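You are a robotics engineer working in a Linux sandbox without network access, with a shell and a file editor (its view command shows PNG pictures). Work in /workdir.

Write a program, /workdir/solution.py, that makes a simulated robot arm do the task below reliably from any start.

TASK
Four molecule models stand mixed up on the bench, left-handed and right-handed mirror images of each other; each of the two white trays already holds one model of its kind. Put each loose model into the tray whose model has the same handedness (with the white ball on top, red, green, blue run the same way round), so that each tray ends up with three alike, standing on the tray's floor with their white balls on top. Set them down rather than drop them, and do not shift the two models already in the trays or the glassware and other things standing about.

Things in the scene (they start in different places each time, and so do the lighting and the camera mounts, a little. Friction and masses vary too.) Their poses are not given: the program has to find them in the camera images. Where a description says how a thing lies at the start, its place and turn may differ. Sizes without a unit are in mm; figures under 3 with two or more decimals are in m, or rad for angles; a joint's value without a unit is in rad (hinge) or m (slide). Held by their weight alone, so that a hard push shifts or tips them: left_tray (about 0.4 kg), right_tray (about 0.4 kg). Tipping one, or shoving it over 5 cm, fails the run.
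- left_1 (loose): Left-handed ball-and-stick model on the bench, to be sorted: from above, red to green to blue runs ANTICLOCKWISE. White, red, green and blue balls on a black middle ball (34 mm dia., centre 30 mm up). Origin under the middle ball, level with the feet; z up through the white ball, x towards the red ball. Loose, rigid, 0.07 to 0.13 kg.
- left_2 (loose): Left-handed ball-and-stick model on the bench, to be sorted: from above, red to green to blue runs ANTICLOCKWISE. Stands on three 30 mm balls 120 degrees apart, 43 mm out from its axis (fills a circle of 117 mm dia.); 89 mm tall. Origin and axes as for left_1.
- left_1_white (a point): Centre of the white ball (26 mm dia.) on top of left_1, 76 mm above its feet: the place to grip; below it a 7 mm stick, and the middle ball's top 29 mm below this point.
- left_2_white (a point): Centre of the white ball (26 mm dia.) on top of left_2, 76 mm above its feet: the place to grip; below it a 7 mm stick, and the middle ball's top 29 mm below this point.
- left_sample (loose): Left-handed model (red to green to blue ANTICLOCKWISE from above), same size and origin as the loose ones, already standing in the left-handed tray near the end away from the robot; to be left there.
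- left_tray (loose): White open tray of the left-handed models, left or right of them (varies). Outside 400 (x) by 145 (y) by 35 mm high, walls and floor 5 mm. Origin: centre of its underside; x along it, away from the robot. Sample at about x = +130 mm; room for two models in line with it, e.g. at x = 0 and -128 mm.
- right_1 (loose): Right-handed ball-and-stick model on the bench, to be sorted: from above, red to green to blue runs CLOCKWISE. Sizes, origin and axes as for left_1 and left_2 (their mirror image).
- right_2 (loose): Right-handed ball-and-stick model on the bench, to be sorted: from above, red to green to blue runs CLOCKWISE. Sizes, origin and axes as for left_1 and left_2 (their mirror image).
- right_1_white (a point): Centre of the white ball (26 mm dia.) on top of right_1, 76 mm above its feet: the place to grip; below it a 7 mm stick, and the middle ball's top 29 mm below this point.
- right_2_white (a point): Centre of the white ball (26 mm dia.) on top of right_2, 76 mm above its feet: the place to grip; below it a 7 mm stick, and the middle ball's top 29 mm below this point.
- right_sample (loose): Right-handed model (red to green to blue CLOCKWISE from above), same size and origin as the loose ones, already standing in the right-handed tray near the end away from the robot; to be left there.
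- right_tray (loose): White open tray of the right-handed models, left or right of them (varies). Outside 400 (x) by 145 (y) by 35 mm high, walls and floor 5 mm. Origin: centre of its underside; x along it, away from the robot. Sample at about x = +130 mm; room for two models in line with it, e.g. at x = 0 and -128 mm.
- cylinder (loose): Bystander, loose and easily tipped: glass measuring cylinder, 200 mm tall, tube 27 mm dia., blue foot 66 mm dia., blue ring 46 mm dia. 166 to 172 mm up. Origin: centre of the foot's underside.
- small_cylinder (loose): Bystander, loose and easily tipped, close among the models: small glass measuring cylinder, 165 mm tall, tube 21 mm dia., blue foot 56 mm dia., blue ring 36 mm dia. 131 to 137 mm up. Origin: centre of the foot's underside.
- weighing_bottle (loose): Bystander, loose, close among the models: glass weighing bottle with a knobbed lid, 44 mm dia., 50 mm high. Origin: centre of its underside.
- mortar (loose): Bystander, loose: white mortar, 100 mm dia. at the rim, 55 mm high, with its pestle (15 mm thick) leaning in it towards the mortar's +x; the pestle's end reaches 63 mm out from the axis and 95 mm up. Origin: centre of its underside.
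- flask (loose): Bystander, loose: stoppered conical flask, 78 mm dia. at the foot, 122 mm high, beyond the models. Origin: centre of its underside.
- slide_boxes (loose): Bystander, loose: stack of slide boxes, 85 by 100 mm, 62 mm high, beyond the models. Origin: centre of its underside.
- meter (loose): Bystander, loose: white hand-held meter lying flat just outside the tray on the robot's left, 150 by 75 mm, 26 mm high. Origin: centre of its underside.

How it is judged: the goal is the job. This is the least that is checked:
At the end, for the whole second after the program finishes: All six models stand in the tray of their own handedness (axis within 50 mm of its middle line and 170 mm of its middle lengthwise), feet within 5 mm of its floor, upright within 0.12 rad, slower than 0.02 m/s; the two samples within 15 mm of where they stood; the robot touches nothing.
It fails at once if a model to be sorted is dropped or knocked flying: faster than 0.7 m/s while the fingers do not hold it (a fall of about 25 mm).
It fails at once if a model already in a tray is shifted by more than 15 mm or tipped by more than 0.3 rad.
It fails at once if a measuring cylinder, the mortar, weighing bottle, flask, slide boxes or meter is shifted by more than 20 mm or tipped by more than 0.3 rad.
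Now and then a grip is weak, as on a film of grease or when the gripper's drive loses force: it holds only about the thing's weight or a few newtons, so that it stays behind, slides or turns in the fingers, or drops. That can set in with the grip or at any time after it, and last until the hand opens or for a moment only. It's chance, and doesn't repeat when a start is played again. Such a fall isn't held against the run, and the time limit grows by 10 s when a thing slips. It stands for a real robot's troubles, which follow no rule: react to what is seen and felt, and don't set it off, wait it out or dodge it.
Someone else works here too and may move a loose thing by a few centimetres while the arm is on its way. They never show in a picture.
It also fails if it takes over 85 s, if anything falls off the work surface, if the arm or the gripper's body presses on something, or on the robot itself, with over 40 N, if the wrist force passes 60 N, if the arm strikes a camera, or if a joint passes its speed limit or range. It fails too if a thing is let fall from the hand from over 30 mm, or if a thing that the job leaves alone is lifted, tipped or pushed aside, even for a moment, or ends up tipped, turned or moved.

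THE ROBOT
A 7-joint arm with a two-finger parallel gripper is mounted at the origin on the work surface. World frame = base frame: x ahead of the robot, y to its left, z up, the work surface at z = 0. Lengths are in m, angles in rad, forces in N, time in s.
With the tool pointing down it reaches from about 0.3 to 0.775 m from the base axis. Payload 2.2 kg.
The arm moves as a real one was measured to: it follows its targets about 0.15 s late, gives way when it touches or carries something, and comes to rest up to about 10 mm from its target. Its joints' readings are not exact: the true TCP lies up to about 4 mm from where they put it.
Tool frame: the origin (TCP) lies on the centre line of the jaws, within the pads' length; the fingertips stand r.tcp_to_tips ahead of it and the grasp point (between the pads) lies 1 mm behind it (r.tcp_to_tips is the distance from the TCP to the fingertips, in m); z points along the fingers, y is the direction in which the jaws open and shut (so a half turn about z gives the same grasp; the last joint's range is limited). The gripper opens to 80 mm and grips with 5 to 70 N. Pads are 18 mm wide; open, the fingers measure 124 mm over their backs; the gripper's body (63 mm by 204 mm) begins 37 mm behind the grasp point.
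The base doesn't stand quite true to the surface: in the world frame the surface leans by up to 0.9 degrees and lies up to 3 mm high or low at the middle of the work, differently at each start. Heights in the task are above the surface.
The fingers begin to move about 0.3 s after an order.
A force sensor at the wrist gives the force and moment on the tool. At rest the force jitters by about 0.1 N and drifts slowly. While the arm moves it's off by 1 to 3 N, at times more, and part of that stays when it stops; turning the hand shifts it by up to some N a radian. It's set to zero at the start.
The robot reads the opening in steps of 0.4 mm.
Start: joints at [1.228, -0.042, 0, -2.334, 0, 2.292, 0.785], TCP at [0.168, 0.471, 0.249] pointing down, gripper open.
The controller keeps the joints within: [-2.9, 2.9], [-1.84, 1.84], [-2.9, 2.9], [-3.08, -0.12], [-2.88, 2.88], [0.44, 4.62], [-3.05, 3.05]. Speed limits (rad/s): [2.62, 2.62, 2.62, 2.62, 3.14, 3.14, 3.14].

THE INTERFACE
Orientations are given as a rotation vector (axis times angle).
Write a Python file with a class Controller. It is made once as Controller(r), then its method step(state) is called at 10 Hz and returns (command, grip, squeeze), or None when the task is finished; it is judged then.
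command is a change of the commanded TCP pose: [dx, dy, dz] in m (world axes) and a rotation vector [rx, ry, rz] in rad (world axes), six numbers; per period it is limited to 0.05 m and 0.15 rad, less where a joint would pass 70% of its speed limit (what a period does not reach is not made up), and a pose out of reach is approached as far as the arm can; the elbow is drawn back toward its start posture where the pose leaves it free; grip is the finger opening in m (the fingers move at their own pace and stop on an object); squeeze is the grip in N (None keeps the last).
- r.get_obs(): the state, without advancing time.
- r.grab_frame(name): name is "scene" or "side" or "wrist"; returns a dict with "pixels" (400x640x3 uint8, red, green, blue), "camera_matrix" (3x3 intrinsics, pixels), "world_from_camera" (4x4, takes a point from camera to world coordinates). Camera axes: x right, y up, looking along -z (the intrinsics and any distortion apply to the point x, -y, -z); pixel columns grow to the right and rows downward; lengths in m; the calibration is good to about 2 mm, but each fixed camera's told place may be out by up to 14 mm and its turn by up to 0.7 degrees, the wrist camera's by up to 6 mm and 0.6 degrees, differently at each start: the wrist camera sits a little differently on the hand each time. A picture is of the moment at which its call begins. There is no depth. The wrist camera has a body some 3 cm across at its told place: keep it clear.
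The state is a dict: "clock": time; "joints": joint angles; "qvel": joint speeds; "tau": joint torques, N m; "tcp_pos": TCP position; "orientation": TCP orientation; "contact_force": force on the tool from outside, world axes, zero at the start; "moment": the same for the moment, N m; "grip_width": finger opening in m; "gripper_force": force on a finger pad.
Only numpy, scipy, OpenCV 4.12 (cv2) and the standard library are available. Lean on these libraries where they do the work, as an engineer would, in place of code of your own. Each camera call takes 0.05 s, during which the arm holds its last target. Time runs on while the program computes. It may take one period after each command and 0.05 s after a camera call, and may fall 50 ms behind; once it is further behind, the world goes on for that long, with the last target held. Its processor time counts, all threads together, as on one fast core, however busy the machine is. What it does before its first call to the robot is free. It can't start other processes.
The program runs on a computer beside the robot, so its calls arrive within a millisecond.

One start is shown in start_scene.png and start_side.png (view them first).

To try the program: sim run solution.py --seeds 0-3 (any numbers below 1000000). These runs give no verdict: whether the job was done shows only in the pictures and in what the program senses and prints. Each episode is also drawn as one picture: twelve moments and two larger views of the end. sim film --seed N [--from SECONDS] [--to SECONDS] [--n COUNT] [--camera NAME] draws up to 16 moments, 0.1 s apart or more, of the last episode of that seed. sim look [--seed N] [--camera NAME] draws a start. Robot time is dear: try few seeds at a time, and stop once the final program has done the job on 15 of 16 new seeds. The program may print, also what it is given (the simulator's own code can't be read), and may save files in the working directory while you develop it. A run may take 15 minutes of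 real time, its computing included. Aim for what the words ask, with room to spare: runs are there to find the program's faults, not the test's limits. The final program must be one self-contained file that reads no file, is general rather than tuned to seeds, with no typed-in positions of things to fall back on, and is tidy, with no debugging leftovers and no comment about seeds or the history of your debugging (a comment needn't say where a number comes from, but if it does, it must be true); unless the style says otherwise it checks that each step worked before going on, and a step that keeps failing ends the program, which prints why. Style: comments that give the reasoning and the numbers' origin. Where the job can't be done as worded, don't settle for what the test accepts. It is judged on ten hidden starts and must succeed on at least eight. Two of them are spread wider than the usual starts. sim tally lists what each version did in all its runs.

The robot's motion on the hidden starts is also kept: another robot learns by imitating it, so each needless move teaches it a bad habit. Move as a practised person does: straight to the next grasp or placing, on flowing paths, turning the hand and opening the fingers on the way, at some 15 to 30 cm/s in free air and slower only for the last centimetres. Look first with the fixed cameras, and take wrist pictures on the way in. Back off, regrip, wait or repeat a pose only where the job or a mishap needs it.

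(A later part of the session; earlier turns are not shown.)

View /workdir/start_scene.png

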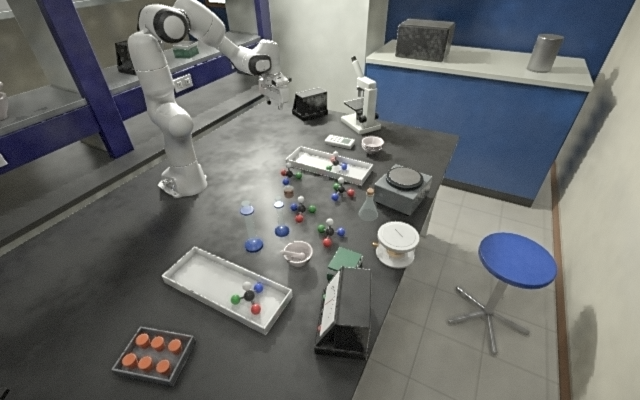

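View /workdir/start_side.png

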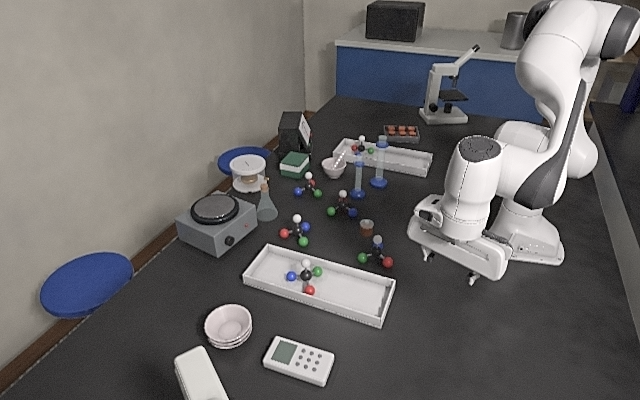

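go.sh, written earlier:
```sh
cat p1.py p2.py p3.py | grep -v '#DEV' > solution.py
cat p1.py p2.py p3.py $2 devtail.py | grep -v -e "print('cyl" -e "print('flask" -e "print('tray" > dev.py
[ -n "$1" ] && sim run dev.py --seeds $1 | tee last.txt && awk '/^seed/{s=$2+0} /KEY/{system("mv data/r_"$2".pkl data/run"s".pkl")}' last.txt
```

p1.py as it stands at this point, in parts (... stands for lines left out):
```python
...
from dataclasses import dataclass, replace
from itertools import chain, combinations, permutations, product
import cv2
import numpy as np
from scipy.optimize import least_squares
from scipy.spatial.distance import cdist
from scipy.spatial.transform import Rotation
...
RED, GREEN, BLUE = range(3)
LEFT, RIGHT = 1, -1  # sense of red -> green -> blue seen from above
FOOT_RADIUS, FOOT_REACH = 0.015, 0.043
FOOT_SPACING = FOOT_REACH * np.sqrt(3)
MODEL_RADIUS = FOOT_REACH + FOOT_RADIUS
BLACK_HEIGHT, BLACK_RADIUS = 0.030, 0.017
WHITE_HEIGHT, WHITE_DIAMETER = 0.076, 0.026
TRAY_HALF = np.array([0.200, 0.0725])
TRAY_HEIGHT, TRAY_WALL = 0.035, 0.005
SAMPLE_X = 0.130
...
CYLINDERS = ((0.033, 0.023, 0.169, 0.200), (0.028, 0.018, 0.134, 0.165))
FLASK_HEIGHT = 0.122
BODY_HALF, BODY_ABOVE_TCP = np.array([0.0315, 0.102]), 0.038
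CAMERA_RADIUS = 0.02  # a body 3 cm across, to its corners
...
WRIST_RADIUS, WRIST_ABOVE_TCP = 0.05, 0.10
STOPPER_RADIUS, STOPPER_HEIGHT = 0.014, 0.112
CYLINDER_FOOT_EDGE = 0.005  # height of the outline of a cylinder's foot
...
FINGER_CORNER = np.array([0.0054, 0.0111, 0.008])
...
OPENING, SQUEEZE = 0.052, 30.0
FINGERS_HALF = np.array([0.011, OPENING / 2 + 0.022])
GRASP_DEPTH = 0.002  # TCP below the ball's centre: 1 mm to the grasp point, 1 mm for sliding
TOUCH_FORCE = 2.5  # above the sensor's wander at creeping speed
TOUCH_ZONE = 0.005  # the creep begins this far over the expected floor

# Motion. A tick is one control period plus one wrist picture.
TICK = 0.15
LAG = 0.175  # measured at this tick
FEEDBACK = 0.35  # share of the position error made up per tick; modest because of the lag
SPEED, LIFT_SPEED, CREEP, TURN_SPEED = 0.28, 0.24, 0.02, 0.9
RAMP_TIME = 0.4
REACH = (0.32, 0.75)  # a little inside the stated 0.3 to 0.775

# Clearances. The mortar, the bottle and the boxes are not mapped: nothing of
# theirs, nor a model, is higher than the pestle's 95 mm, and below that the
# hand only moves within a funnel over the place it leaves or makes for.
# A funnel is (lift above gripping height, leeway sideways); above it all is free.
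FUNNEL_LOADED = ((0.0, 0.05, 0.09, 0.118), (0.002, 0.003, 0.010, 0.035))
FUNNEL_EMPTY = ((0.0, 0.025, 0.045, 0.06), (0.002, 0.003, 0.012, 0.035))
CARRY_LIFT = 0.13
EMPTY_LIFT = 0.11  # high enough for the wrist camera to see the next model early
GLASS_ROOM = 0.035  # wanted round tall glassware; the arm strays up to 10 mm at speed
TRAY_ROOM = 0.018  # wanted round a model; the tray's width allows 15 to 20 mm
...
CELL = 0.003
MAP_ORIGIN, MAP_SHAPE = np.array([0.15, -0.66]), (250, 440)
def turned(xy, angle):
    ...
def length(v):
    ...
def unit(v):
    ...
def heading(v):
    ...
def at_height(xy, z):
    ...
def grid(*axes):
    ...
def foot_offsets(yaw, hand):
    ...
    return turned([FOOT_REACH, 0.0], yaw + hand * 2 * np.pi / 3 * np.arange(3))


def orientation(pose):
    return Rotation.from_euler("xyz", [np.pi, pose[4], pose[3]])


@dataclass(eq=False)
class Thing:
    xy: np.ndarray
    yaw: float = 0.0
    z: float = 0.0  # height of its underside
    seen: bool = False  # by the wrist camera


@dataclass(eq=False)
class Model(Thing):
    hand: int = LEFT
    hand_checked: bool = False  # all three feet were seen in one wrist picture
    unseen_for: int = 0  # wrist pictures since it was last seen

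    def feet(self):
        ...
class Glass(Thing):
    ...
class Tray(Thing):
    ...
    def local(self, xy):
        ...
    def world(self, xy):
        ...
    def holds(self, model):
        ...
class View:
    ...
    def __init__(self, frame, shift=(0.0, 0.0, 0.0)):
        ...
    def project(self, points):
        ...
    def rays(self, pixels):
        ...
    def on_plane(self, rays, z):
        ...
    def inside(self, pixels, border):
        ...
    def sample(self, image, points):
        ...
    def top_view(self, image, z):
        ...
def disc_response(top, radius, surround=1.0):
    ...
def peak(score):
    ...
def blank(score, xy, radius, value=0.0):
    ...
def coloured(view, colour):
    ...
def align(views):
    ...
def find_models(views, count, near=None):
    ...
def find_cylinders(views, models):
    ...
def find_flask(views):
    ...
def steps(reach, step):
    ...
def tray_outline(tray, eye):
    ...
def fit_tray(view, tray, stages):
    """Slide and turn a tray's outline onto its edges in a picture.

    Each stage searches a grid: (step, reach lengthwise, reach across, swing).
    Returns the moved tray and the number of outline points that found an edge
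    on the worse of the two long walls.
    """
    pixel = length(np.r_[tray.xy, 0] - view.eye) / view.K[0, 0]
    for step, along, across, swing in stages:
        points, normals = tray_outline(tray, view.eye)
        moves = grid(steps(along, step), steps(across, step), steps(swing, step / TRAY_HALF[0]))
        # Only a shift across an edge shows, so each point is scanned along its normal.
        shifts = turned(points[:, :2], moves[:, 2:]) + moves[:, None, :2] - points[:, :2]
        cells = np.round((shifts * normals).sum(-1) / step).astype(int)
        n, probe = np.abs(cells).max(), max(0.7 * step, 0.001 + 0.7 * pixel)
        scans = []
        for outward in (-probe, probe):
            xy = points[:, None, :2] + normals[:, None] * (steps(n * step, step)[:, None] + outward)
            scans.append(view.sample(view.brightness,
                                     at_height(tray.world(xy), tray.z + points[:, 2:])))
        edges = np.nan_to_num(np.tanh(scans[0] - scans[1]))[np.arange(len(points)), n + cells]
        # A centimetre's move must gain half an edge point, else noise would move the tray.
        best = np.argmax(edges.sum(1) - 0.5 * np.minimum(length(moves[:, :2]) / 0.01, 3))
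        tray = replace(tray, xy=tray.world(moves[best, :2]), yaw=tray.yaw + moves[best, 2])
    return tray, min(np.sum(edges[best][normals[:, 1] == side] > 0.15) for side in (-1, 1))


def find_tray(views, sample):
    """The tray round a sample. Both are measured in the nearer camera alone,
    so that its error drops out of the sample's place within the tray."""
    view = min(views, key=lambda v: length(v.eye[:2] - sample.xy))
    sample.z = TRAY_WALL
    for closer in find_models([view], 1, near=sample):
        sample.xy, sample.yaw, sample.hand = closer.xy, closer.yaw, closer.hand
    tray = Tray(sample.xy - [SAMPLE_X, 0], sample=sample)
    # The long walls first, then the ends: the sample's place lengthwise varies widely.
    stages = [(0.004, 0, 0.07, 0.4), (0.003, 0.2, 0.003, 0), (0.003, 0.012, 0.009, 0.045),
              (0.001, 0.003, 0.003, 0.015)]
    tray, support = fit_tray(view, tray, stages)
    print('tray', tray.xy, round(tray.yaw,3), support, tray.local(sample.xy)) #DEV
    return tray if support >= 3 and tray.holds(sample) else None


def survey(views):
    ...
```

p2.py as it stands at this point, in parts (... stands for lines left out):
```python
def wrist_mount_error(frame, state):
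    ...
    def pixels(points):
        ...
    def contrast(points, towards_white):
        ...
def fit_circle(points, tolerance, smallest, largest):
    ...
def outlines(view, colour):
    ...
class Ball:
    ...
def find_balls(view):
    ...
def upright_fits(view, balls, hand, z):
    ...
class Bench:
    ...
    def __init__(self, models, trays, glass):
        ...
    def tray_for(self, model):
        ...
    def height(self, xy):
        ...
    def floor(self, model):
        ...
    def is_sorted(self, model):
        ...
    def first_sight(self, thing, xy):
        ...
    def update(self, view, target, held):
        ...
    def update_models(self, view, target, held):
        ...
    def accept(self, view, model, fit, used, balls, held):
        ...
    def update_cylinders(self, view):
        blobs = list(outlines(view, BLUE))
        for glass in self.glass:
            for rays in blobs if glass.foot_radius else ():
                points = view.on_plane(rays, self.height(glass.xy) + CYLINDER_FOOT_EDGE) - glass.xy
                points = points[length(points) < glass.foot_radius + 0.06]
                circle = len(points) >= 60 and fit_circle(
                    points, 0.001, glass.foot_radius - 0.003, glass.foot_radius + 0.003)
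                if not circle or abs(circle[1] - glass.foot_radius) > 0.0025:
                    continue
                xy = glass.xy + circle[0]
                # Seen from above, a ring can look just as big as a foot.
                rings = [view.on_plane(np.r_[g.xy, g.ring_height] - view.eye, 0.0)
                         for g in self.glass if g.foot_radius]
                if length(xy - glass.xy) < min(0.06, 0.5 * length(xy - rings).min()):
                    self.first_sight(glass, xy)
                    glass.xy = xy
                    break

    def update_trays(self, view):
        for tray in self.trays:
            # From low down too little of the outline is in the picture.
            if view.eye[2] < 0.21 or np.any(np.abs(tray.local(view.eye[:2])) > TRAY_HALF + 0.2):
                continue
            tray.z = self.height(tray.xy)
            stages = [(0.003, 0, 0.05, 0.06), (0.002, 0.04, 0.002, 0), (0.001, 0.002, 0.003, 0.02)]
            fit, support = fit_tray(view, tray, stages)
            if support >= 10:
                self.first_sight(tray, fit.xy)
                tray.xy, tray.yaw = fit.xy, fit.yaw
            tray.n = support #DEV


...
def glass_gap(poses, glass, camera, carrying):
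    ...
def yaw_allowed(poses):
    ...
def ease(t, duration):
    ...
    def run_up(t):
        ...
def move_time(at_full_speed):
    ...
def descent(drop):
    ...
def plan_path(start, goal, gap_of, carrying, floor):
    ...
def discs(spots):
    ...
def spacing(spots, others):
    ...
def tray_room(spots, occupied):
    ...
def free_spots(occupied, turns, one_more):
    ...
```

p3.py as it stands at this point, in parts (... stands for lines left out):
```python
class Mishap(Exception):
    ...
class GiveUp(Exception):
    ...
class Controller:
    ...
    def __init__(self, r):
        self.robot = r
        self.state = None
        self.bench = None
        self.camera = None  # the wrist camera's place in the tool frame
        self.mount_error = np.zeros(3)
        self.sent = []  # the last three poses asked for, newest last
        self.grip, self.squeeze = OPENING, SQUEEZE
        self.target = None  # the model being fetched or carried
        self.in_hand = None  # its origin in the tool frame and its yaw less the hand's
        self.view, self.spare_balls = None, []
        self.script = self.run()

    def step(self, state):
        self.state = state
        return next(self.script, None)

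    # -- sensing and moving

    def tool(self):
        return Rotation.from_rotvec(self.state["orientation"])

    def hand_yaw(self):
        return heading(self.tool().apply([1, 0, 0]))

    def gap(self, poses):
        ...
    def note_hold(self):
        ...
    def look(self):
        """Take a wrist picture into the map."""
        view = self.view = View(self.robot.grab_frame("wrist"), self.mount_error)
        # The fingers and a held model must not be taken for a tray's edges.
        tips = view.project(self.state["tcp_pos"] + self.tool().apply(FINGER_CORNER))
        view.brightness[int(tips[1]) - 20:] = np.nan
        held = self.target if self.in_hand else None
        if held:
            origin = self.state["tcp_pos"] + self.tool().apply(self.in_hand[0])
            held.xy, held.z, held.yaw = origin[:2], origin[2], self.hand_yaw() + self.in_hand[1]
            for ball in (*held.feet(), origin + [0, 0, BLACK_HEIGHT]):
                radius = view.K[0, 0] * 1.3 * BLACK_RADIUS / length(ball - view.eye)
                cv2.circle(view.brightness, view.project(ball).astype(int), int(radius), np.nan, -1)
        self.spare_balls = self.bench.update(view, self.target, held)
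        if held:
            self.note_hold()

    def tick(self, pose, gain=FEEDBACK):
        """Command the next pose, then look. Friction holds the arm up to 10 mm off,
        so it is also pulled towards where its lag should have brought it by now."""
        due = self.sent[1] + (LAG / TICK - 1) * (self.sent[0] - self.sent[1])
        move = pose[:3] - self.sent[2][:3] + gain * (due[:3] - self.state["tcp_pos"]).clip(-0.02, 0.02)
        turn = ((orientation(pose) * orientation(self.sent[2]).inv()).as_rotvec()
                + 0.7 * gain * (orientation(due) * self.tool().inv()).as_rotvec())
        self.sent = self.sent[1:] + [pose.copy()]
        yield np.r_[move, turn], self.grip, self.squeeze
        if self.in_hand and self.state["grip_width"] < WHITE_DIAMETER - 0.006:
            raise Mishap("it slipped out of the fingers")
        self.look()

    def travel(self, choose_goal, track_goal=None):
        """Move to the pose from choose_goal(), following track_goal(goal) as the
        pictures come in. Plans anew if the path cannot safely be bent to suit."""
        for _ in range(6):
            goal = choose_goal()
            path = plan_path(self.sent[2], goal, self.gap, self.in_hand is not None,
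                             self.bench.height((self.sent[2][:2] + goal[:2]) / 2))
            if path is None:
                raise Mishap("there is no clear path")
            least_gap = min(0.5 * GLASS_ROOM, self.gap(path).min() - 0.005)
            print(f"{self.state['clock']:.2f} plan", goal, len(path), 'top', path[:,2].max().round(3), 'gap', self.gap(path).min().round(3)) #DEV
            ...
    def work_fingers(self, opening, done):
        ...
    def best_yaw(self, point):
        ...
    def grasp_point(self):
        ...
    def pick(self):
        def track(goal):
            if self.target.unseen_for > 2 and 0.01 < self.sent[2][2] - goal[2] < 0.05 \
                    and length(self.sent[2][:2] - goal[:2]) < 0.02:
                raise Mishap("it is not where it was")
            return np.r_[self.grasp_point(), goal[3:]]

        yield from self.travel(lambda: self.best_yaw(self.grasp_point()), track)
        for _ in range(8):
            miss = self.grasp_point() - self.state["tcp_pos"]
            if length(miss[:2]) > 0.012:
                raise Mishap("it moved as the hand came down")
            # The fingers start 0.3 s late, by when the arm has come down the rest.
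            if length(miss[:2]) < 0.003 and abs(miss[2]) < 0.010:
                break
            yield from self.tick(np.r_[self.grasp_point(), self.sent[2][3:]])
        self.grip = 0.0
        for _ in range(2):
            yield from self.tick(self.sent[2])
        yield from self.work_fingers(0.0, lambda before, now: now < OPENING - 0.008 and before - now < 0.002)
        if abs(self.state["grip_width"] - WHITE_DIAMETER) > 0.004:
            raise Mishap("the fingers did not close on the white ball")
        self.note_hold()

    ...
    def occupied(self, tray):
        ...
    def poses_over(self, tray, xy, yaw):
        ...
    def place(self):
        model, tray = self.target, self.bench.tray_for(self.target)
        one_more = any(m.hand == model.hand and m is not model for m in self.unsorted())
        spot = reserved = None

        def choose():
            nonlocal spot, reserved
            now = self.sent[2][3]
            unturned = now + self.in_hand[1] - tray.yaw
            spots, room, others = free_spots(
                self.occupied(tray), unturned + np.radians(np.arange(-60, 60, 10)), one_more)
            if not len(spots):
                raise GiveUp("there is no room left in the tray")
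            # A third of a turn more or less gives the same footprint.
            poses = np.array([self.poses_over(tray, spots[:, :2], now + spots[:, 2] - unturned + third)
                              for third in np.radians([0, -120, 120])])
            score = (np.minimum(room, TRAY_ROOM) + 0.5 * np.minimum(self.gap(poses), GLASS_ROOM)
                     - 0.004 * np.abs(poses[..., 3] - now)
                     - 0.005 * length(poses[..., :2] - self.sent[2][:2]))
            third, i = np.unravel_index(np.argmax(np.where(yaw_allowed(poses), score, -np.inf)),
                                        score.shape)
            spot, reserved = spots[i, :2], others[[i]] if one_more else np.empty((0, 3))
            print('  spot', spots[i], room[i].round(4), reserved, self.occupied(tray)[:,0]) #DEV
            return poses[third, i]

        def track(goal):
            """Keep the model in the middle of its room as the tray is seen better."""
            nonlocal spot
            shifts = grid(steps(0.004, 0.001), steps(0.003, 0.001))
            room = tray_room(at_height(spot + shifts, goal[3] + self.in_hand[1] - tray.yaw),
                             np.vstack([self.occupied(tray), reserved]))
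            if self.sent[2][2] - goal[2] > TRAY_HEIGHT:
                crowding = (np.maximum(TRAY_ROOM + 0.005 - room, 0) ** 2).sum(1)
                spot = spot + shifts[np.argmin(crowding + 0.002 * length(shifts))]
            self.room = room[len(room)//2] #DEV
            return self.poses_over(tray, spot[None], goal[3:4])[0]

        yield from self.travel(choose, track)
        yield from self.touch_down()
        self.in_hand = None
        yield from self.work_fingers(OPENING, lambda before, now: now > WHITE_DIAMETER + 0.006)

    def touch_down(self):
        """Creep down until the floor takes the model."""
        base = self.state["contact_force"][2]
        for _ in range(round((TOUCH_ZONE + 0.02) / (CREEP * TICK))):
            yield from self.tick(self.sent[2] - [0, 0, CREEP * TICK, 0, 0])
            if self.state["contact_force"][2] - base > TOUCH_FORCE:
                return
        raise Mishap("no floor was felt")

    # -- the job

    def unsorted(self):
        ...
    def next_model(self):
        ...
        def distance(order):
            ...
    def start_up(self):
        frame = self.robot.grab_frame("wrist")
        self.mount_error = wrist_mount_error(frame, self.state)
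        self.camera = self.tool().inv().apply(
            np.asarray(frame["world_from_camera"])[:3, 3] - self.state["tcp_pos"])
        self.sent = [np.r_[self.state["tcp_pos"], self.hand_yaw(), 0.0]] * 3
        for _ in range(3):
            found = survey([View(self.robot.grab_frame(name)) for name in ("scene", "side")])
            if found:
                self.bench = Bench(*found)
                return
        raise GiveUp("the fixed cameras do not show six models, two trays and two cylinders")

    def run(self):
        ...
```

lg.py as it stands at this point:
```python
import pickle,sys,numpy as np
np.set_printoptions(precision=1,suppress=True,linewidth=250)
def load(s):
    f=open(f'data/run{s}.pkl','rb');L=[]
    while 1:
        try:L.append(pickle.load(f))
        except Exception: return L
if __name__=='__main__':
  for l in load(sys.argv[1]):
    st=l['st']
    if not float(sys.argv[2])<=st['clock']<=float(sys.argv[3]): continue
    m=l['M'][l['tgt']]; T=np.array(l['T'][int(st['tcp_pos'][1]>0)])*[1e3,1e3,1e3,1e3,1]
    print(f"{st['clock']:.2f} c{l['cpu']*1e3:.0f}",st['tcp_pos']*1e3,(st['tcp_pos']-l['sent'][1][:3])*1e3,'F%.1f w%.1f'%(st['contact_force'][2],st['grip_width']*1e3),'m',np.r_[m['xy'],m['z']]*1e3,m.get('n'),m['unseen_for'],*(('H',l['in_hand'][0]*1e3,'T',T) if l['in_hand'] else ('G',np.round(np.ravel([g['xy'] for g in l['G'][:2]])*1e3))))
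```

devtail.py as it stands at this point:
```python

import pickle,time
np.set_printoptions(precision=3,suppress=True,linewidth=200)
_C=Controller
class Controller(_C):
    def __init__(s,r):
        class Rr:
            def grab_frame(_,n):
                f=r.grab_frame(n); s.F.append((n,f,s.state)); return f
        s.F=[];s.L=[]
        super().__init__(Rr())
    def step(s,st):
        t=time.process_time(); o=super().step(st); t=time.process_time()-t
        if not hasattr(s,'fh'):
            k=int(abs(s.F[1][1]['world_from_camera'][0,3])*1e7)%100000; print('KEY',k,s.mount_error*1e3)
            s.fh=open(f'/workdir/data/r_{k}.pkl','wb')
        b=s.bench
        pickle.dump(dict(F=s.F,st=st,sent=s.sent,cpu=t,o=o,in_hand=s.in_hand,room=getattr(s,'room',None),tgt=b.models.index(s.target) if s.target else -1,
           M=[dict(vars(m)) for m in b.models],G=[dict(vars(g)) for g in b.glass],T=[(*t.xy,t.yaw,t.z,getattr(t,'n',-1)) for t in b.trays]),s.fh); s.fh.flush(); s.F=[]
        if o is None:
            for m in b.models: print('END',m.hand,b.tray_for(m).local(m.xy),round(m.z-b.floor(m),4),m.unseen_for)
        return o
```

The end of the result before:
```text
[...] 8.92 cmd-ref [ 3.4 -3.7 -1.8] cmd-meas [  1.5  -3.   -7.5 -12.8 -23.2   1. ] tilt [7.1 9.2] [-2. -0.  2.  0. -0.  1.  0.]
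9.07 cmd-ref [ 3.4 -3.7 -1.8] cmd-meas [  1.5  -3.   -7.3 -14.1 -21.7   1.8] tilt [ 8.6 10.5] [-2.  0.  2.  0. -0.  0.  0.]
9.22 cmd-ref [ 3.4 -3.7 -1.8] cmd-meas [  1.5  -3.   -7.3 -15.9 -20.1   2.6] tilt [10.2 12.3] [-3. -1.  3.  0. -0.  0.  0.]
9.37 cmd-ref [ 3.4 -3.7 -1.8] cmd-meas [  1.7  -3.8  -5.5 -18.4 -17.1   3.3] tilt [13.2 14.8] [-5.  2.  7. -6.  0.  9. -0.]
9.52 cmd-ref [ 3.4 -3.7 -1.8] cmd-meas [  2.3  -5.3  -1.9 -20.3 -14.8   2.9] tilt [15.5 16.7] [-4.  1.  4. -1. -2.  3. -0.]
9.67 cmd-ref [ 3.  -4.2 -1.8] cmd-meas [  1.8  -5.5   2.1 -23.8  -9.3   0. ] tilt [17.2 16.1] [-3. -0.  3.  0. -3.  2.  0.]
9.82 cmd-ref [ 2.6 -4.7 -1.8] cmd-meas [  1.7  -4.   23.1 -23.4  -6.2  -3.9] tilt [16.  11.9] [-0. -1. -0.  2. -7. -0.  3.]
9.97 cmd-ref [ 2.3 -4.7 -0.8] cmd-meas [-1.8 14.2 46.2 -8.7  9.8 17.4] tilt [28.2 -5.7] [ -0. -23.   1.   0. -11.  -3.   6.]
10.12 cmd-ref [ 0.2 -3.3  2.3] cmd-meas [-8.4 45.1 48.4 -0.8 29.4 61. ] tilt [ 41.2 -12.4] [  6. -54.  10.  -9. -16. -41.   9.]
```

```bash
cd /workdir; cat > ed.py <<'E'
def rep(f,*pairs):
    s=open(f).read()
    for a,b in zip(pairs[::2],pairs[1::2]):
        if isinstance(a,tuple):
            i=s.index(a[0]); j=s.index(a[1],i) if a[1] else len(s); s=s[:i]+b+s[j:]
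        else:
            assert s.count(a)==1,(s.count(a),a); s=s.replace(a,b)
    open(f,'w').write(s)
E
python3 - <<'E'
from ed import rep
rep('p1.py',"LAG = 0.175  # measured at this tick\n","""# Per joint, rounded from a fit to logged motion: lag beyond one tick (in ticks)
# and the angle by which friction holds it back.
EXTRA_LAG = np.array([0.0, 0.35, 0.0, 0.33, 0.2, 0.9, 0.25])
FRICTION = np.array([0.002, 0.004, 0.002, 0.005, 0.02, 0.015, 0.016])
# The Franka arm's modified Denavit-Hartenberg table: a, d, alpha in quarter turns.
LINKS = ((0, 0.333, 0), (0, 0, -1), (0, 0.316, 1), (0.0825, 0, 1),
         (-0.0825, 0.384, -1), (0, 0, 1), (0.088, 0, 1))
""","0.28, 0.24, 0.02, 0.9","0.28, 0.21, 0.02, 0.9","RAMP_TIME = 0.4","RAMP_TIME = 0.5",
"@dataclass(eq=False)\nclass Thing",'''def twist(position, rotation, new_position, new_rotation):
    return np.r_[new_position - position, (new_rotation * rotation.inv()).as_rotvec()]


def jacobian(joints, tcp):
    rotation, origin, columns = np.eye(3), np.zeros(3), []
    for (a, d, alpha), angle in zip(LINKS, joints):
        origin = origin + a * rotation[:, 0]
        rotation = rotation @ Rotation.from_euler("XZ", [alpha * np.pi / 2, angle]).as_matrix()
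        origin = origin + d * rotation[:, 2]
        columns.append(np.r_[np.cross(rotation[:, 2], tcp - origin), rotation[:, 2]])
    return np.array(columns).T


@dataclass(eq=False)
class Thing''')
rep('p2.py',"if support >= 10:","if min(support) >= 4 and sum(support) >= 16:","tray.n = support","tray.n = support[0]+support[1]/100",
'''                if length(xy - glass.xy) < min(0.06, 0.5 * length(xy - rings).min()):
''','''                # A slanting view is some 5 mm off: good only for noticing a real move.
                steep = length(xy - view.eye[:2]) < 0.7 * view.eye[2]
                least = 0.0 if steep else 0.010
                if least <= length(xy - glass.xy) < min(0.06, 0.5 * length(xy - rings).min()):
''')
rep('p1.py',"return tray, min(np.sum(edges[best][normals[:, 1] == side] > 0.15) for side in (-1, 1))","return tray, [np.sum(edges[best][normals[:, 1] == side] > 0.15) for side in (-1, 1)]","on the worse of the two long walls","on each of the long walls","support >= 3","min(support) >= 6")
rep('p3.py',("    def tick(","        if self.in_hand and"),'''    def tick(self, pose, gain=FEEDBACK):
        """Command the next pose, then look.

        Left alone, the joints' friction and unequal lags take the hand up to
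        10 mm off its path. A lead makes up for them, so that the hand is due
        one tick behind its targets, and a trim takes out the error that is left.
        """
        due, last, new = ((p[:3], orientation(p)) for p in (*self.sent, pose))
        move = twist(*last, *new)
        arm = jacobian(self.state["joints"], self.state["tcp_pos"])
        joint_move = np.linalg.pinv(arm, rcond=0.02) @ move
        lead = arm @ (EXTRA_LAG * joint_move + FRICTION * np.tanh(joint_move / 0.004))
        error = twist(self.state["tcp_pos"], self.tool(), *due)
        # What the trim has learnt is stale some 10 cm further on.
        trim = self.trim * np.exp(-length(move[:3]) / 0.1) + gain * error
        command = move + lead - self.lead + trim - self.trim
        self.sent, self.lead, self.trim = (self.pose, pose.copy()), lead, trim
        yield command, self.grip, self.squeeze
''',"        self.sent = []  # the last three poses asked for, newest last\n","        self.sent = None  # the last two poses asked for, newest last\n        self.lead = self.trim = np.zeros(6)\n",
"    def tool(self):","    @property\n    def pose(self):\n        return self.sent[1]\n\n    def tool(self):","[np.r_[self.state[\"tcp_pos\"], self.hand_yaw(), 0.0]] * 3","(np.r_[self.state[\"tcp_pos\"], self.hand_yaw(), 0.0],) * 2",
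("        tips = view.project","        held = self.t"),'''        backs = FINGER_CORNER + [0, self.state["grip_width"] / 2 + 0.022, 0]
        (left, top), (right, _) = view.project(
            self.state["tcp_pos"] + self.tool().apply([backs * [1, -1, 1], backs])).astype(int)
        view.brightness[top - 15:, max(left, 0):right] = np.nan
''',
'''> TOUCH_FORCE:
''','''> TOUCH_FORCE:
                # The target has run ahead by the arm's lag; take that pressure off again.
                self.in_hand, self.grip = None, OPENING
                rest = self.state["tcp_pos"][2] - self.trim[2] - 0.001
                yield from self.tick(np.r_[self.pose[:2], rest, self.pose[3:]], gain=0.0)
''',"        self.in_hand = None\n        yield from self.work","        yield from self.work")
s=open('p3.py').read().replace('self.sent[2]','self.pose'); open('p3.py','w').write(s)
rep('lg.py',"l['sent'][1]","l['sent'][0]","(st['tcp_pos']-l['sent'][0][:3])","(st['tcp_pos']-due[:3])","    st=l['st']\n","    st=l['st']; due=nx if st['clock'] else l['sent'][0]; nx=l['sent'][0]\n","'T',T)","'T',T[:4],T[4],(l['room']*1e3 if l['room'] is not None else ''))")
rep('devtail.py',"s.F.append((n,f,s.state))","s.F.append((n,dict(f,pixels=cv2.imencode('.jpg',f['pixels'],[1,96,cv2.IMWRITE_JPEG_SAMPLING_FACTOR,cv2.IMWRITE_JPEG_SAMPLING_FACTOR_444])[1]),s.state))")
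E
cat > h_pivot.py <<'E'

class Controller(Controller):
    def place(self):
        p=self.pose
        for t in np.arange(1,9)*TICK: yield from self.tick(p+[0,0,.15*ease(t,8*TICK),0,0])
        p=self.pose
        for t in np.arange(1,9)*TICK: yield from self.tick(p+[0,0,0,0,.7*ease(t,8*TICK)])
        print('tilted',self.state['clock']); self.squeeze=5
        for t in range(14): yield from self.tick(self.pose)
        raise GiveUp('test')
E
bash go.sh 20 h_pivot.py;  bash go.sh 6; python3 lg.py 6 2.5 19
```

```text
seed 20: ran (10.87 s, 0.27 s of it while the program computed)
  peaks (forces smoothed over 0.04 s; joint_speed as a share of its limit): {'wrist_N': 3.1, 'joint_speed': 0.34}; upsets: ['left_1 was moved 26 mm at 2.9 s']
  printed:
    0.00 plan [0.573 0.108 0.074 1.228 0.   ] 21 top 0.248 gap 0.036
    KEY 63539 [-0.337  0.928  1.345]
    tilted 7.4167
    Stopped: test
    END 1 [0.109 0.002] -0.0029 16
    END -1 [-0.141 -0.624] -0.0034 14
    END 1 [0.107 0.3  ] 0.0009 11
    END 1 [0.08  0.495] 0.166 17
    END -1 [ 0.08  -0.208] 0.0001 45
    END -1 [ 0.089 -0.   ] -0.0063 61
seed 20 drawn, picture: /workdir/pics/film_28_20.png
1 run
seed 6: ran (36.27 s, 0.32 s of it while the program computed)
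  peaks (forces smoothed over 0.04 s; joint_speed as a share of its limit): {'wrist_N': 8.07, 'joint_speed': 0.31}
  printed:
    0.00 plan [0.609 0.009 0.074 1.478 0.   ] 24 top 0.248 gap 0.038
    KEY 69780 [-2.315 -0.078  3.707]
      spot [ 0.03  -0.01  -0.513] 0.0195 [[-0.12  -0.01  -0.513]] [0.127]
    4.85 plan [ 0.524 -0.381  0.091  1.827  0.   ] 21 top 0.238 gap 0.021
    9.05 plan [ 0.548 -0.126  0.076  2.277  0.   ] 14 top 0.206 gap 0.036
      spot [ 0.12  -0.01  -0.634] 0.017 [[-0.125 -0.01  -0.46 ]] [0.034]
    12.20 plan [0.529 0.365 0.09  2.626 0.   ] 25 top 0.236 gap 0.035
    17.00 plan [0.671 0.155 0.081 2.776 0.   ] 15 top 0.19 gap 0.035
      spot [-0.09   0.01   0.543] 0.0181 [] [0.124 0.028]
    21.35 plan [0.328 0.367 0.088 2.602 0.   ] 21 top 0.237 gap 0.033
    25.55 plan [0.531 0.207 0.084 2.502 0.   ] 14 top 0.194 gap 0.036
      spot [-0.095 -0.01  -0.437] 0.0179 [] [0.131 0.029]
    28.55 plan [ 0.385 -0.375  0.094  1.978  0.   ] 30 top 0.329 gap 0.032
    END 1 [0.126 0.003] 0.0004 0
    END -1 [ 0.128 -0.011] -0.0002 52
    END 1 [ 0.024 -0.008] 0.0016 0
    END -1 [-0.089  0.009] 0.001 56
    END 1 [-0.101 -0.01 ] 0.001 0
    END -1 [0.033 0.006] 0.0003 53
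seed 6 drawn, picture: /workdir/pics/film_29_6.png
1 run
2.60 c21 [526.4 101.1 245.9] [1.  2.5 0.5] F1.9 w52.2 m [604.5  15.8   3.9] 3 0 G [ 433. -110.  556.   99.]
2.75 c25 [553.5  73.2 238.3] [0.9 2.5 4.8] F-0.1 w52.2 m [604.3  16.2   5.3] 3 0 G [ 433. -110.  555.   99.]
2.90 c20 [578.7  43.2 218.8] [-1.2  1.4  6.1] F-1.0 w52.2 m [604.3  16.4   6.6] 3 0 G [ 433. -110.  555.   99.]
3.05 c16 [598.6  20.7 186. ] [ 0.2 -1.6  2.2] F0.8 w52.2 m [604.5  16.4   7.2] 3 0 G [ 433. -110.  555.  100.]
3.20 c15 [605.7  13.3 147.2] [ 1.2 -2.8 -7.1] F0.9 w52.2 m [604.8  16.4   7.6] 3 0 G [ 433. -110.  555.  100.]
3.35 c13 [604.7  14.2 115.5] [  0.2  -2.2 -10.8] F-0.2 w52.2 m [605.1  16.4   7.5] 3 0 G [ 433. -110.  556.  100.]
3.50 c15 [603.7  15.7  98.6] [-1.1 -0.7 -7.2] F-1.1 w52.2 m [605.1  16.5   7.3] 3 0 G [ 433. -110.  556.  100.]
3.65 c13 [604.1  16.9  94.6] [-1.   0.5  1.3] F-0.2 w52.2 m [605.1  16.5   7.1] 3 0 G [ 433. -110.  555.  100.]
3.80 c13 [604.1  17.7  92.8] [-1.   1.2  7. ] F0.3 w52.2 m [605.1  16.4   7. ] 3 0 G [ 433. -110.  555.  100.]
3.95 c13 [603.5  18.1  89.1] [-1.6  1.6  7.8] F-0.2 w52.2 m [605.1  16.4   6.9] 3 0 G [ 433. -110.  555.  100.]
4.10 c12 [602.2  18.4  85.7] [-2.9  2.   4.7] F-0.2 w52.2 m [605.1  16.4   6.9] 3 0 G [ 433. -110.  555.  100.]
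4.25 c13 [601.7  19.   84.2] [-3.4  2.6  3.2] F-0.0 w52.2 m [605.1  16.4   6.8] 3 0 G [ 433. -110.  555.  100.]
4.40 c12 [602.4  18.3  82.7] [-2.7  1.9  1.7] F0.1 w45.7 m [605.1  16.4   6.8] 3 0 G [ 433. -110.  555.  100.]
4.55 c12 [602.6  18.   81.8] [-2.4  1.5  0.8] F0.5 w31.4 m [605.   16.3   6.8] 3 0 G [ 433. -110.  555.  100.]
4.70 c13 [603.2  17.7  81.6] [-1.9  1.3  0.6] F3.9 w24.6 m [602.5  16.5   6.8] 3 0 G [ 433. -110.  555.  100.]
4.85 c42 [603.6  17.7  81.5] [-1.4  1.2  0.5] F4.9 w24.6 m [603.   16.4   6.8] 3 0 H [-2.3  0.4 74.7] T [411.7 366.6  55.    4.2] 0.0 
5.00 c12 [604.2  17.6  81.5] [-0.9  1.1  0.5] F5.0 w24.6 m [603.5  16.3   6.7] 3 0 H [-2.3  0.4 74.7] T [411.7 366.6  55.    4.2] 0.0 [112.5  19.5  19.6]
5.15 c13 [604.3  17.5  81.7] [-0.8  1.1 -1.5] F-0.6 w24.6 m [603.7  16.3   6.9] 3 0 H [-1.8  0.5 74.8] T [411.7 366.6  55.    4.2] 0.0 [112.5  19.5  19.6]
5.30 c14 [606.4  17.   87.9] [ 1.3  0.6 -8.8] F-3.1 w24.6 m [606.2  14.7  13.4] 3 0 H [-2.   0.4 74.5] T [411.7 366.6  55.    4.2] 0.0 [112.6  19.5  19.7]
5.45 c15 [607.2  19.2 113.2] [  2.1   2.9 -10.1] F-1.8 w24.6 m [607.1  17.1  39. ] 3 0 H [-1.8  0.5 74.2] T [411.7 366.6  55.    4.2] 0.0 [112.5  19.5  19.6]
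5.60 c15 [605.7  18.9 154.4] [ 1.   4.7 -0.4] F0.5 w24.6 m [605.3  17.4  79.9] 3 0 H [-1.9  0.6 74.4] T [411.7 366.6  55.    4.2] 0.0 [113.5  19.6  20.9]
5.75 c15 [601.1   1.6 193.8] [-0.2  3.1  7.5] F1.3 w24.6 m [600.4  -0.2 119.4] 3 0 H [-1.9  0.6 74.4] T [411.7 366.6  55.    4.2] 0.0 [113.5  19.5  20.9]
5.90 c13 [592.6 -35.8 221.8] [-1.8 -1.   6.4] F0.6 w24.6 m [591.9 -38.  147.7] 3 0 H [-1.9  0.6 74.1] T [ 494.7 -373.6    0.     0. ] -1.0 [113.5  19.5  20.9]
6.05 c13 [582.7 -80.7 234.8] [-3.1 -4.7  1.8] F1.5 w24.6 m [582.6 -83.  161. ] 3 0 H [-1.8  0.6 73.8] T [ 494.  -374.3    0.     0. ] -1.0 [113.6  19.7  21.1]
6.20 c15 [ 573.1 -121.1  235.2] [-4.  -3.8 -2.3] F0.0 w24.6 m [ 572.9 -123.4  161.3] 3 0 H [-1.8  0.6 73.9] T [ 494.  -374.3    0.     0. ] -1.0 [113.5  19.6  20.9]
6.35 c14 [ 565.9 -157.5  235.9] [-2.4  1.3 -1.6] F-0.0 w24.6 m [ 566.3 -159.5  161.8] 3 0 H [-1.6  0.5 74.1] T [ 494.  -374.3    0.     0. ] -1.0 [113.6  19.7  21. ]
6.50 c21 [ 555.9 -195.2  236.7] [-4.   5.  -0.7] F-1.3 w24.6 m [ 556.7 -197.   162.3] 3 0 H [-1.9  0.5 74.4] T [ 494.  -374.3    0.     6.5] 0.14 [113.6  19.7  21. ]
6.65 c16 [ 547.3 -236.9  237.8] [-3.9  4.6  0.4] F-1.7 w24.6 m [ 548.7 -238.8  163.6] 3 0 H [-1.8  0.4 74.2] T [ 485.  -367.3    0.     6.5] 5.26 [113.6  19.8  21.2]
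6.80 c17 [ 540.5 -279.7  235.6] [-2.2  3.   1.5] F1.7 w24.6 m [ 542.3 -281.9  161.7] 3 0 H [-1.7  0.4 73.9] T [ 484.  -367.3    0.     6.5] 4.22 [113.7  19.8  23.8]
6.95 c17 [ 532.  -320.4  224.3] [-0.4  2.2  3. ] F1.6 w24.6 m [ 533.7 -322.1  150.4] 2 0 H [-1.4  0.6 73.9] T [ 483.  -367.3    0.     6.4] 7.33 [113.4  19.5  24.4]
7.10 c18 [ 522.7 -357.3  200.7] [-0.3 -0.   1.6] F0.8 w24.6 m [ 523.9 -359.4  127.1] 3 0 H [-1.6  0.5 73.7] T [ 484.  -367.3    0.     3.8] 10.44 [113.6  19.7  25.2]
7.25 c17 [ 514.6 -377.3  162.5] [-2.  -1.7 -6.1] F-3.0 w24.6 m [ 515.2 -379.2   88.8] 3 0 H [-1.5  0.5 73.7] T [ 483.  -368.3    5.     4.5] 10.14 [113.7  19.8  26.5]
7.40 c14 [ 513.4 -380.5  124.7] [ -0.6  -2.3 -11.3] F-0.7 w24.6 m [ 513.7 -382.4   50.9] 3 0 H [-1.4  0.6 73.8] T [ 483.  -368.3    5.     4.5] 10.14 [113.6  19.7  26.3]
7.55 c12 [ 513.2 -377.9  103. ] [  2.1  -0.2 -10.4] F-3.2 w24.6 m [ 513.2 -379.5   28.9] 3 0 H [-1.4  0.6 74.1] T [ 483.  -368.3    5.     4.5] 10.14 [113.6  19.8  26.4]
7.70 c13 [ 513.3 -377.    99.5] [ 2.2  0.9 -1.8] F-0.4 w24.6 m [ 513.5 -378.5   25.2] 3 0 H [-1.6  0.6 74.3] T [ 483.  -368.3    5.     4.5] 10.14 [113.6  19.8  26.7]
7.85 c15 [ 512.9 -377.2   98.7] [1.8 0.8 4.6] F-0.6 w24.6 m [ 513.2 -378.4   24.2] 3 0 H [-1.7  0.5 74.5] T [ 483.  -368.3    5.     4.5] 10.14 [113.6  19.8  26.8]
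8.00 c14 [ 511.7 -376.7   97. ] [0.6 1.  7.2] F-1.1 w24.6 m [ 512.  -377.6   22.3] 3 0 H [-1.9  0.5 74.7] T [ 483.  -368.3    5.     4.5] 10.14 [113.6  19.8  26.8]
8.15 c13 [ 510.1 -375.6   95. ] [-0.9  1.9  5.4] F-0.3 w24.6 m [ 510.4 -376.3   20.1] 3 0 H [-2.1  0.5 74.9] T [ 483.  -368.3    5.     4.5] 10.14 [113.6  19.8  26.8]
8.30 c14 [ 510.  -375.1   92.2] [-1.   2.5  5.5] F-1.2 w24.6 m [ 510.8 -375.9   17.2] 3 0 H [-2.1  0.4 75. ] T [ 483.  -368.3    5.     4.5] 10.14 [113.6  19.8  26.8]
8.45 c11 [ 510.2 -375.1   87. ] [-0.8  2.5  3.4] F6.4 w24.6 m [ 511.1 -376.1   12.1] 3 0 G [ 429. -108.  555.   99.]
8.60 c13 [ 510.7 -375.8   86.9] [-0.3  1.8  6.3] F6.8 w24.6 m [ 511.1 -376.2   11.8] 3 0 G [ 429. -108.  555.   99.]
8.75 c13 [ 510.7 -375.9   87.2] [-0.4  1.6  1.1] F3.9 w24.6 m [ 511.  -376.1   11.7] 3 0 G [ 429. -108.  555.   99.]
8.90 c11 [ 510.8 -375.4   86.8] [-0.3  2.1  0.8] F0.5 w31.0 m [ 510.8 -376.1   11.8] 3 0 G [ 429. -108.  555.   99.]
9.05 c16 [ 510.2 -375.9   86.3] [-0.9  1.7  0.3] F0.4 w45.4 m [ 547.9 -125.6    2. ] 2 17 G [ 429. -108.  555.   99.]
9.20 c12 [ 509.9 -375.9   85.9] [-1.1  1.6 -0.1] F0.1 w51.8 m [ 547.9 -125.6    2. ] 2 18 G [ 429. -108.  555.   99.]
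9.35 c14 [ 509.8 -376.2   86. ] [-1.3  1.4 -2.3] F-1.0 w52.2 m [ 547.9 -125.6    2. ] 2 19 G [ 429. -108.  555.   99.]
9.50 c11 [ 510.9 -377.3   95.1] [-0.1  0.3 -6.5] F-1.8 w52.2 m [ 547.9 -125.6    2. ] 2 20 G [ 429. -108.  555.   99.]
9.65 c14 [ 512.7 -374.2  123.3] [ 1.1 -0.8 -4.8] F-1.1 w52.2 m [ 547.9 -125.6    2. ] 2 21 G [ 429. -108.  555.   99.]
9.80 c15 [ 518.3 -357.4  163.5] [ 3.7 -4.1  4. ] F2.8 w52.2 m [ 547.9 -125.6    2. ] 2 22 G [ 429. -108.  555.   99.]
9.95 c16 [ 525.  -318.2  197.8] [ 5.1 -1.3  8.1] F-0.2 w52.2 m [ 547.9 -125.6    2. ] 2 23 G [ 429. -108.  555.   99.]
10.10 c17 [ 529.3 -271.2  213.5] [3.3 4.1 7.6] F3.4 w52.2 m [ 547.9 -125.6    2. ] 2 24 G [ 429. -108.  555.   99.]
10.25 c20 [ 532.9 -231.2  202.6] [0.8 2.5 3.4] F2.0 w52.2 m [ 547.9 -125.6    2. ] 2 25 G [ 429. -108.  555.   99.]
10.40 c18 [ 536.4 -192.9  173.8] [-1.8 -0.7 -2.8] F-1.5 w52.2 m [ 548.7 -125.6    4.7] 3 0 G [ 429. -108.  555.   99.]
10.55 c11 [ 541.  -156.6  140.9] [-2.7 -2.4 -4.9] F-1.1 w52.2 m [ 548.9 -125.4    6. ] 3 0 G [ 429. -108.  555.   99.]
10.70 c7 [ 545.4 -131.2  113.5] [-2.4  0.3 -5.4] F-1.6 w52.2 m [ 549.2 -125.2    6. ] 2 0 G [ 429. -108.  555.   99.]
10.85 c7 [ 545.9 -122.9   98.4] [-3.1  2.6 -2.9] F-0.6 w52.2 m [ 549.3 -125.     6. ] 2 0 G [ 429. -108.  555.   99.]
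11.00 c7 [ 548.8 -123.8   94.3] [-0.4  1.4  4.2] F0.7 w52.2 m [ 549.2 -124.9    6. ] 2 0 G [ 429. -108.  555.   99.]
11.15 c7 [ 549.8 -124.1   90.9] [0.5 0.9 7.5] F0.3 w52.2 m [ 549.3 -124.9    6. ] 2 0 G [ 429. -108.  555.   99.]
11.30 c9 [ 548.1 -124.1   85.8] [-1.1  0.8  5.8] F-0.2 w52.2 m [ 549.3 -124.9    6. ] 2 0 G [ 429. -108.  555.   99.]
11.45 c9 [ 546.9 -124.3   83.1] [-2.4  0.6  3.1] F-0.0 w52.2 m [ 549.3 -124.8    6. ] 2 0 G [ 429. -108.  555.   99.]
11.60 c8 [ 546.5 -124.5   82.3] [-2.8  0.4  2.3] F0.1 w52.2 m [ 549.2 -124.8    6. ] 2 0 G [ 429. -108.  555.   99.]
11.75 c10 [ 546.2 -124.5   81.5] [-3.   0.3  1.5] F0.5 w45.7 m [ 549.2 -124.8    6. ] 2 0 G [ 429. -108.  555.   99.]
11.90 c10 [ 546.3 -124.7   81.2] [-2.9  0.2  1.2] F0.2 w31.4 m [ 549.2 -124.8    6. ] 2 0 G [ 429. -108.  555.   99.]
12.05 c10 [ 546.5 -124.9   81.3] [-2.7  0.   1.3] F0.2 w24.6 m [ 547.8 -126.4    6. ] 2 0 G [ 429. -108.  555.   99.]
12.20 c51 [ 546.5 -124.8   81.3] [-2.8  0.   1.3] F0.2 w24.6 m [ 547.8 -126.4    6. ] 2 0 H [-3.3  0.3 75.2] T [ 483.  -367.3    0.     6.6] 0.16 [113.6  19.8  26.8]
12.35 c8 [ 546.5 -124.9   81.3] [-2.7 -0.   1.3] F0.2 w24.6 m [ 547.8 -126.4    6. ] 2 0 H [-3.3  0.3 75.2] T [ 483.  -367.3    0.     6.6] 0.16 [25.4 17.  21. ]
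12.50 c10 [ 546.6 -124.9   81.4] [-2.6 -0.  -0.9] F-0.8 w24.6 m [ 547.9 -126.4    6.1] 2 0 H [-3.2  0.4 75.2] T [ 483.  -367.3    0.     6.6] 0.16 [25.4 17.  21. ]
12.65 c9 [ 549.4 -125.6   86.6] [ 0.1 -0.8 -8.9] F-1.4 w24.6 m [ 551.1 -127.2   11.3] 2 0 H [-3.2  0.3 75.2] T [ 483.  -367.3    0.     6.6] 0.16 [25.4 16.9 20.9]
12.80 c8 [ 551.2 -126.6  111.1] [  1.9  -1.7 -10.8] F-1.7 w24.6 m [ 552.8 -128.3   35.8] 2 0 H [-3.1  0.4 75.2] T [ 483.  -367.3    0.     6.6] 0.16 [25.4 17.  20.9]
12.95 c9 [ 552.4 -125.2  153.1] [ 1.2 -2.3 -0.1] F0.1 w24.6 m [ 553.9 -127.1   77.8] 2 0 H [-3.1  0.4 75.2] T [ 483.  -367.3    0.     6.6] 0.16 [24.4 18.  20.1]
13.10 c11 [ 561.5 -111.5  196.5] [-3.2 -2.9 11.9] F1.5 w24.6 m [ 563.3 -113.6  121.2] 2 0 H [-3.   0.4 75.2] T [ 483.  -367.3    0.     6.6] 0.16 [24.4 18.  20.1]
13.25 c13 [581.2 -79.1 227.5] [-9.5 -0.6 14.2] F-2.3 w24.6 m [583.1 -80.9 152.3] 2 0 H [-2.9  0.4 75.2] T [ 483.  -367.3    0.     6.6] 0.16 [24.4 17.9 20. ]
13.40 c11 [604.2 -38.7 239.4] [-13.4   2.8   8.7] F-0.5 w24.6 m [606.4 -40.  164.2] 2 0 H [-2.8  0.3 75.2] T [ 483.  -367.3    0.     6.6] 0.16 [24.5 17.8 19.9]
13.55 c10 [630.2  -2.4 233.6] [-9.   2.2 -1.5] F-1.7 w24.6 m [633.   -3.4 158.4] 2 0 H [-2.7  0.2 75.2] T [ 483.  -367.3    0.     6.6] 0.16 [24.6 17.7 19.8]
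13.70 c14 [652.6  31.3 226.3] [-2.7 -0.8 -8.9] F-2.0 w24.6 m [655.5  30.2 151.1] 2 0 H [-2.7  0.2 75.2] T [411.7 366.6  55.    4.2] 0.0 [24.6 17.8 19.8]
13.85 c18 [666.2  66.6 227.2] [ 0.7 -1.8 -8. ] F-0.2 w24.6 m [669.   65.5 152. ] 2 0 H [-2.7  0.3 75.2] T [411.7 366.6  55.    4.1] 0.0 [24.5 17.9 19.9]
14.00 c18 [670.6 103.4 233.4] [ 0.3 -1.1 -1.8] F-2.2 w24.6 m [673.1 102.3 158.1] 2 0 H [-2.7  0.3 75.2] T [411.7 366.6  55.    4.3] 0.0 [24.5 17.9 20. ]
14.15 c19 [668.3 140.  237.9] [-1.2 -0.2  2.7] F1.2 w24.6 m [670.9 139.  162.7] 2 0 H [-2.6  0.4 75.2] T [411.7 366.6  55.    4.3] 0.0 [24.4 17.9 20. ]
14.30 c21 [661.1 175.8 239.1] [-2.  -0.1  3.9] F-0.5 w24.6 m [663.9 174.8 163.9] 2 0 H [-2.6  0.4 75.2] T [411.7 366.6  55.    4.3] 0.0 [24.4 17.9 20. ]
14.45 c20 [650.7 211.4 239.6] [-0.4  0.2  4.2] F-1.7 w24.6 m [653.5 210.4 164.3] 2 0 H [-2.5  0.4 75.2] T [411.7 366.6  55.    4.3] 1.0 [24.5 17.9 20. ]
14.60 c17 [636.1 247.5 237.7] [2.7 1.2 2.3] F-0.8 w24.6 m [638.7 246.5 162.5] 2 0 H [-2.6  0.2 75.2] T [411.7 366.6  55.    4.3] 4.0 [24.5 17.9 20. ]
14.75 c19 [616.  284.4 230.4] [ 5.7  3.2 -1.6] F-0.5 w24.6 m [618.4 283.2 155.2] 2 0 H [-2.9 -0.1 75.2] T [411.7 366.6  55.    4.3] 7.0 [24.5 17.9 19.9]
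14.90 c18 [588.9 321.  216. ] [ 7.3  5.1 -3.2] F-0.3 w24.6 m [591.6 320.5 140.8] 2 0 H [-2.6  0.1 75.2] T [411.7 366.6  55.    4.3] 11.03 [24.6 17.6 19.7]
15.05 c19 [557.4 352.3 192.9] [ 5.4  6.2 -3.9] F-0.1 w24.6 m [560.7 352.  117.7] 2 0 H [-2.5  0.1 75.2] T [411.7 366.6  55.    4.3] 6.08 [24.7 17.6 17.4]
15.20 c16 [530.5 366.1 162.4] [-3.9  3.9 -3.8] F-2.6 w24.6 m [533.6 365.8  87.2] 2 0 H [-2.4  0.2 75.2] T [417.8 365.   70.    4.3] 8.1 [22.9 17.3 19.6]
15.35 c15 [524.9 362.8 132.5] [-8.  -2.8 -2.9] F-1.8 w24.6 m [527.7 362.4  57.3] 2 0 H [-2.5  0.3 75.2] T [417.8 365.   70.    4.3] 8.1 [22.8 17.4 20.2]
15.50 c13 [534.2 357.2 114.2] [-4.8 -8.3  0.2] F-1.5 w24.6 m [537.4 356.6  39. ] 2 0 H [-2.8  0.3 75.2] T [417.8 365.   70.    4.3] 8.1 [22.9 17.4 20.3]
15.65 c10 [536.7 357.4 103.9] [-2.1 -8.2  2.4] F-1.2 w24.6 m [539.2 356.6  28.6] 2 0 H [-2.8  0.4 75.2] T [417.8 365.   70.    4.3] 8.1 [22.8 17.4 20.4]
15.80 c13 [536.2 361.3  97.9] [-2.5 -4.3  4. ] F-0.8 w24.6 m [538.5 360.4  22.7] 2 0 H [-2.8  0.4 75.2] T [417.8 365.   70.    4.3] 8.1 [22.8 17.5 20.2]
15.95 c11 [536.8 364.6  94.4] [-1.8 -1.1  4.8] F-0.9 w24.6 m [539.1 363.5  19.2] 2 0 H [-2.7  0.5 75.2] T [417.8 365.   70.    4.3] 8.1 [22.8 17.5 20.2]
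16.10 c12 [537.5 365.5  92.7] [-1.  -0.1  3.3] F-0.6 w24.6 m [539.9 364.4  17.4] 2 0 H [-2.7  0.5 75.2] T [417.8 365.   70.    4.3] 8.1 [22.8 17.5 20.2]
16.25 c11 [538.  365.1  89.8] [-0.6 -0.5  3.5] F-0.4 w24.6 m [540.3 363.7  14.6] 2 0 H [-2.6  0.5 75.2] T [417.8 365.   70.    4.3] 8.1 [22.8 17.5 20.2]
16.40 c10 [539.5 364.7  87.9] [ 1.  -0.9  4.6] F3.9 w24.6 m [540.9 363.7  12.7] 2 0 G [ 430. -110.  558.   99.]
16.55 c12 [539.7 364.8  87.7] [ 1.2 -0.8  7.4] F7.6 w24.6 m [541.  363.8  12.7] 2 0 G [ 430. -110.  558.   99.]
16.70 c14 [539.6 365.5  88.1] [ 1.1 -0.1 -2. ] F0.2 w24.6 m [541.4 364.4  12.7] 2 0 G [ 430. -110.  558.   99.]
16.85 c9 [540.1 365.2  88.2] [ 1.6 -0.4 -1.9] F0.5 w31.0 m [541.4 364.4  12.7] 2 0 G [ 430. -110.  558.   99.]
17.00 c20 [540.3 365.6  88.4] [ 1.8  0.1 -1.7] F0.0 w45.4 m [670.6 155.3   6.6] 2 17 G [ 430. -110.  558.   99.]
17.15 c8 [540.3 365.8  88.3] [ 1.8  0.2 -1.8] F-0.1 w51.8 m [670.6 155.3   6.6] 2 18 G [ 430. -110.  558.   99.]
17.30 c10 [540.7 366.3  89.2] [ 2.1  0.8 -3.2] F-0.4 w52.2 m [670.6 155.3   6.6] 2 19 G [ 430. -110.  558.   99.]
17.45 c11 [541.5 367.1 100.4] [ 2.8  1.5 -5.5] F-2.6 w52.2 m [670.6 155.3   6.6] 2 20 G [ 430. -110.  558.   99.]
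17.60 c19 [549.8 365.2 133.6] [1.8 0.7 1.3] F0.4 w52.2 m [670.6 155.3   6.6] 2 21 G [ 430. -110.  558.   99.]
17.75 c20 [570.8 355.3 173. ] [-6.9 -4.3 10.8] F1.9 w52.2 m [670.6 155.3   6.6] 2 22 G [ 430. -110.  558.   99.]
17.90 c18 [603.7 336.3 195.9] [-13.7 -10.9  13. ] F3.7 w52.2 m [671.4 156.4   6.6] 2 0 G [ 430. -110.  558.   99.]
18.05 c18 [640.1 317.2 195.3] [-10.  -10.6   5.3] F1.2 w52.2 m [671.5 156.    6.6] 2 0 G [ 430. -110.  558.   99.]
18.20 c17 [669.9 298.1 184.1] [-3.  -4.4 -6.2] F0.0 w52.2 m [671.6 155.7   6.6] 2 0 G [ 430. -110.  558.   99.]
18.35 c12 [689.2 273.2 179.5] [ 3.4  2.5 -6.5] F0.6 w52.2 m [671.2 155.5   6.6] 2 0 G [ 430. -110.  558.   99.]
18.50 c13 [701.1 240.1 173.1] [12.5  7.6  0.9] F3.4 w52.2 m [670.9 155.5   6.6] 2 0 G [ 430. -110.  558.   99.]
18.65 c16 [701.8 199.1 148.7] [19.5  7.7 -0.3] F0.3 w52.2 m [670.7 155.7   6.6] 2 0 G [ 430. -110.  558.   99.]
18.80 c11 [688.6 163.9 115.9] [14.9  0.3 -4.5] F1.5 w52.2 m [670.3 155.9   6.8] 3 0 G [ 430. -110.  558.   99.]
18.95 c13 [670.3 150.2  90.4] [ -0.4  -5.7 -11.2] F-1.6 w52.2 m [670.3 155.8   6.7] 3 0 G [ 430. -110.  558.   99.]
```

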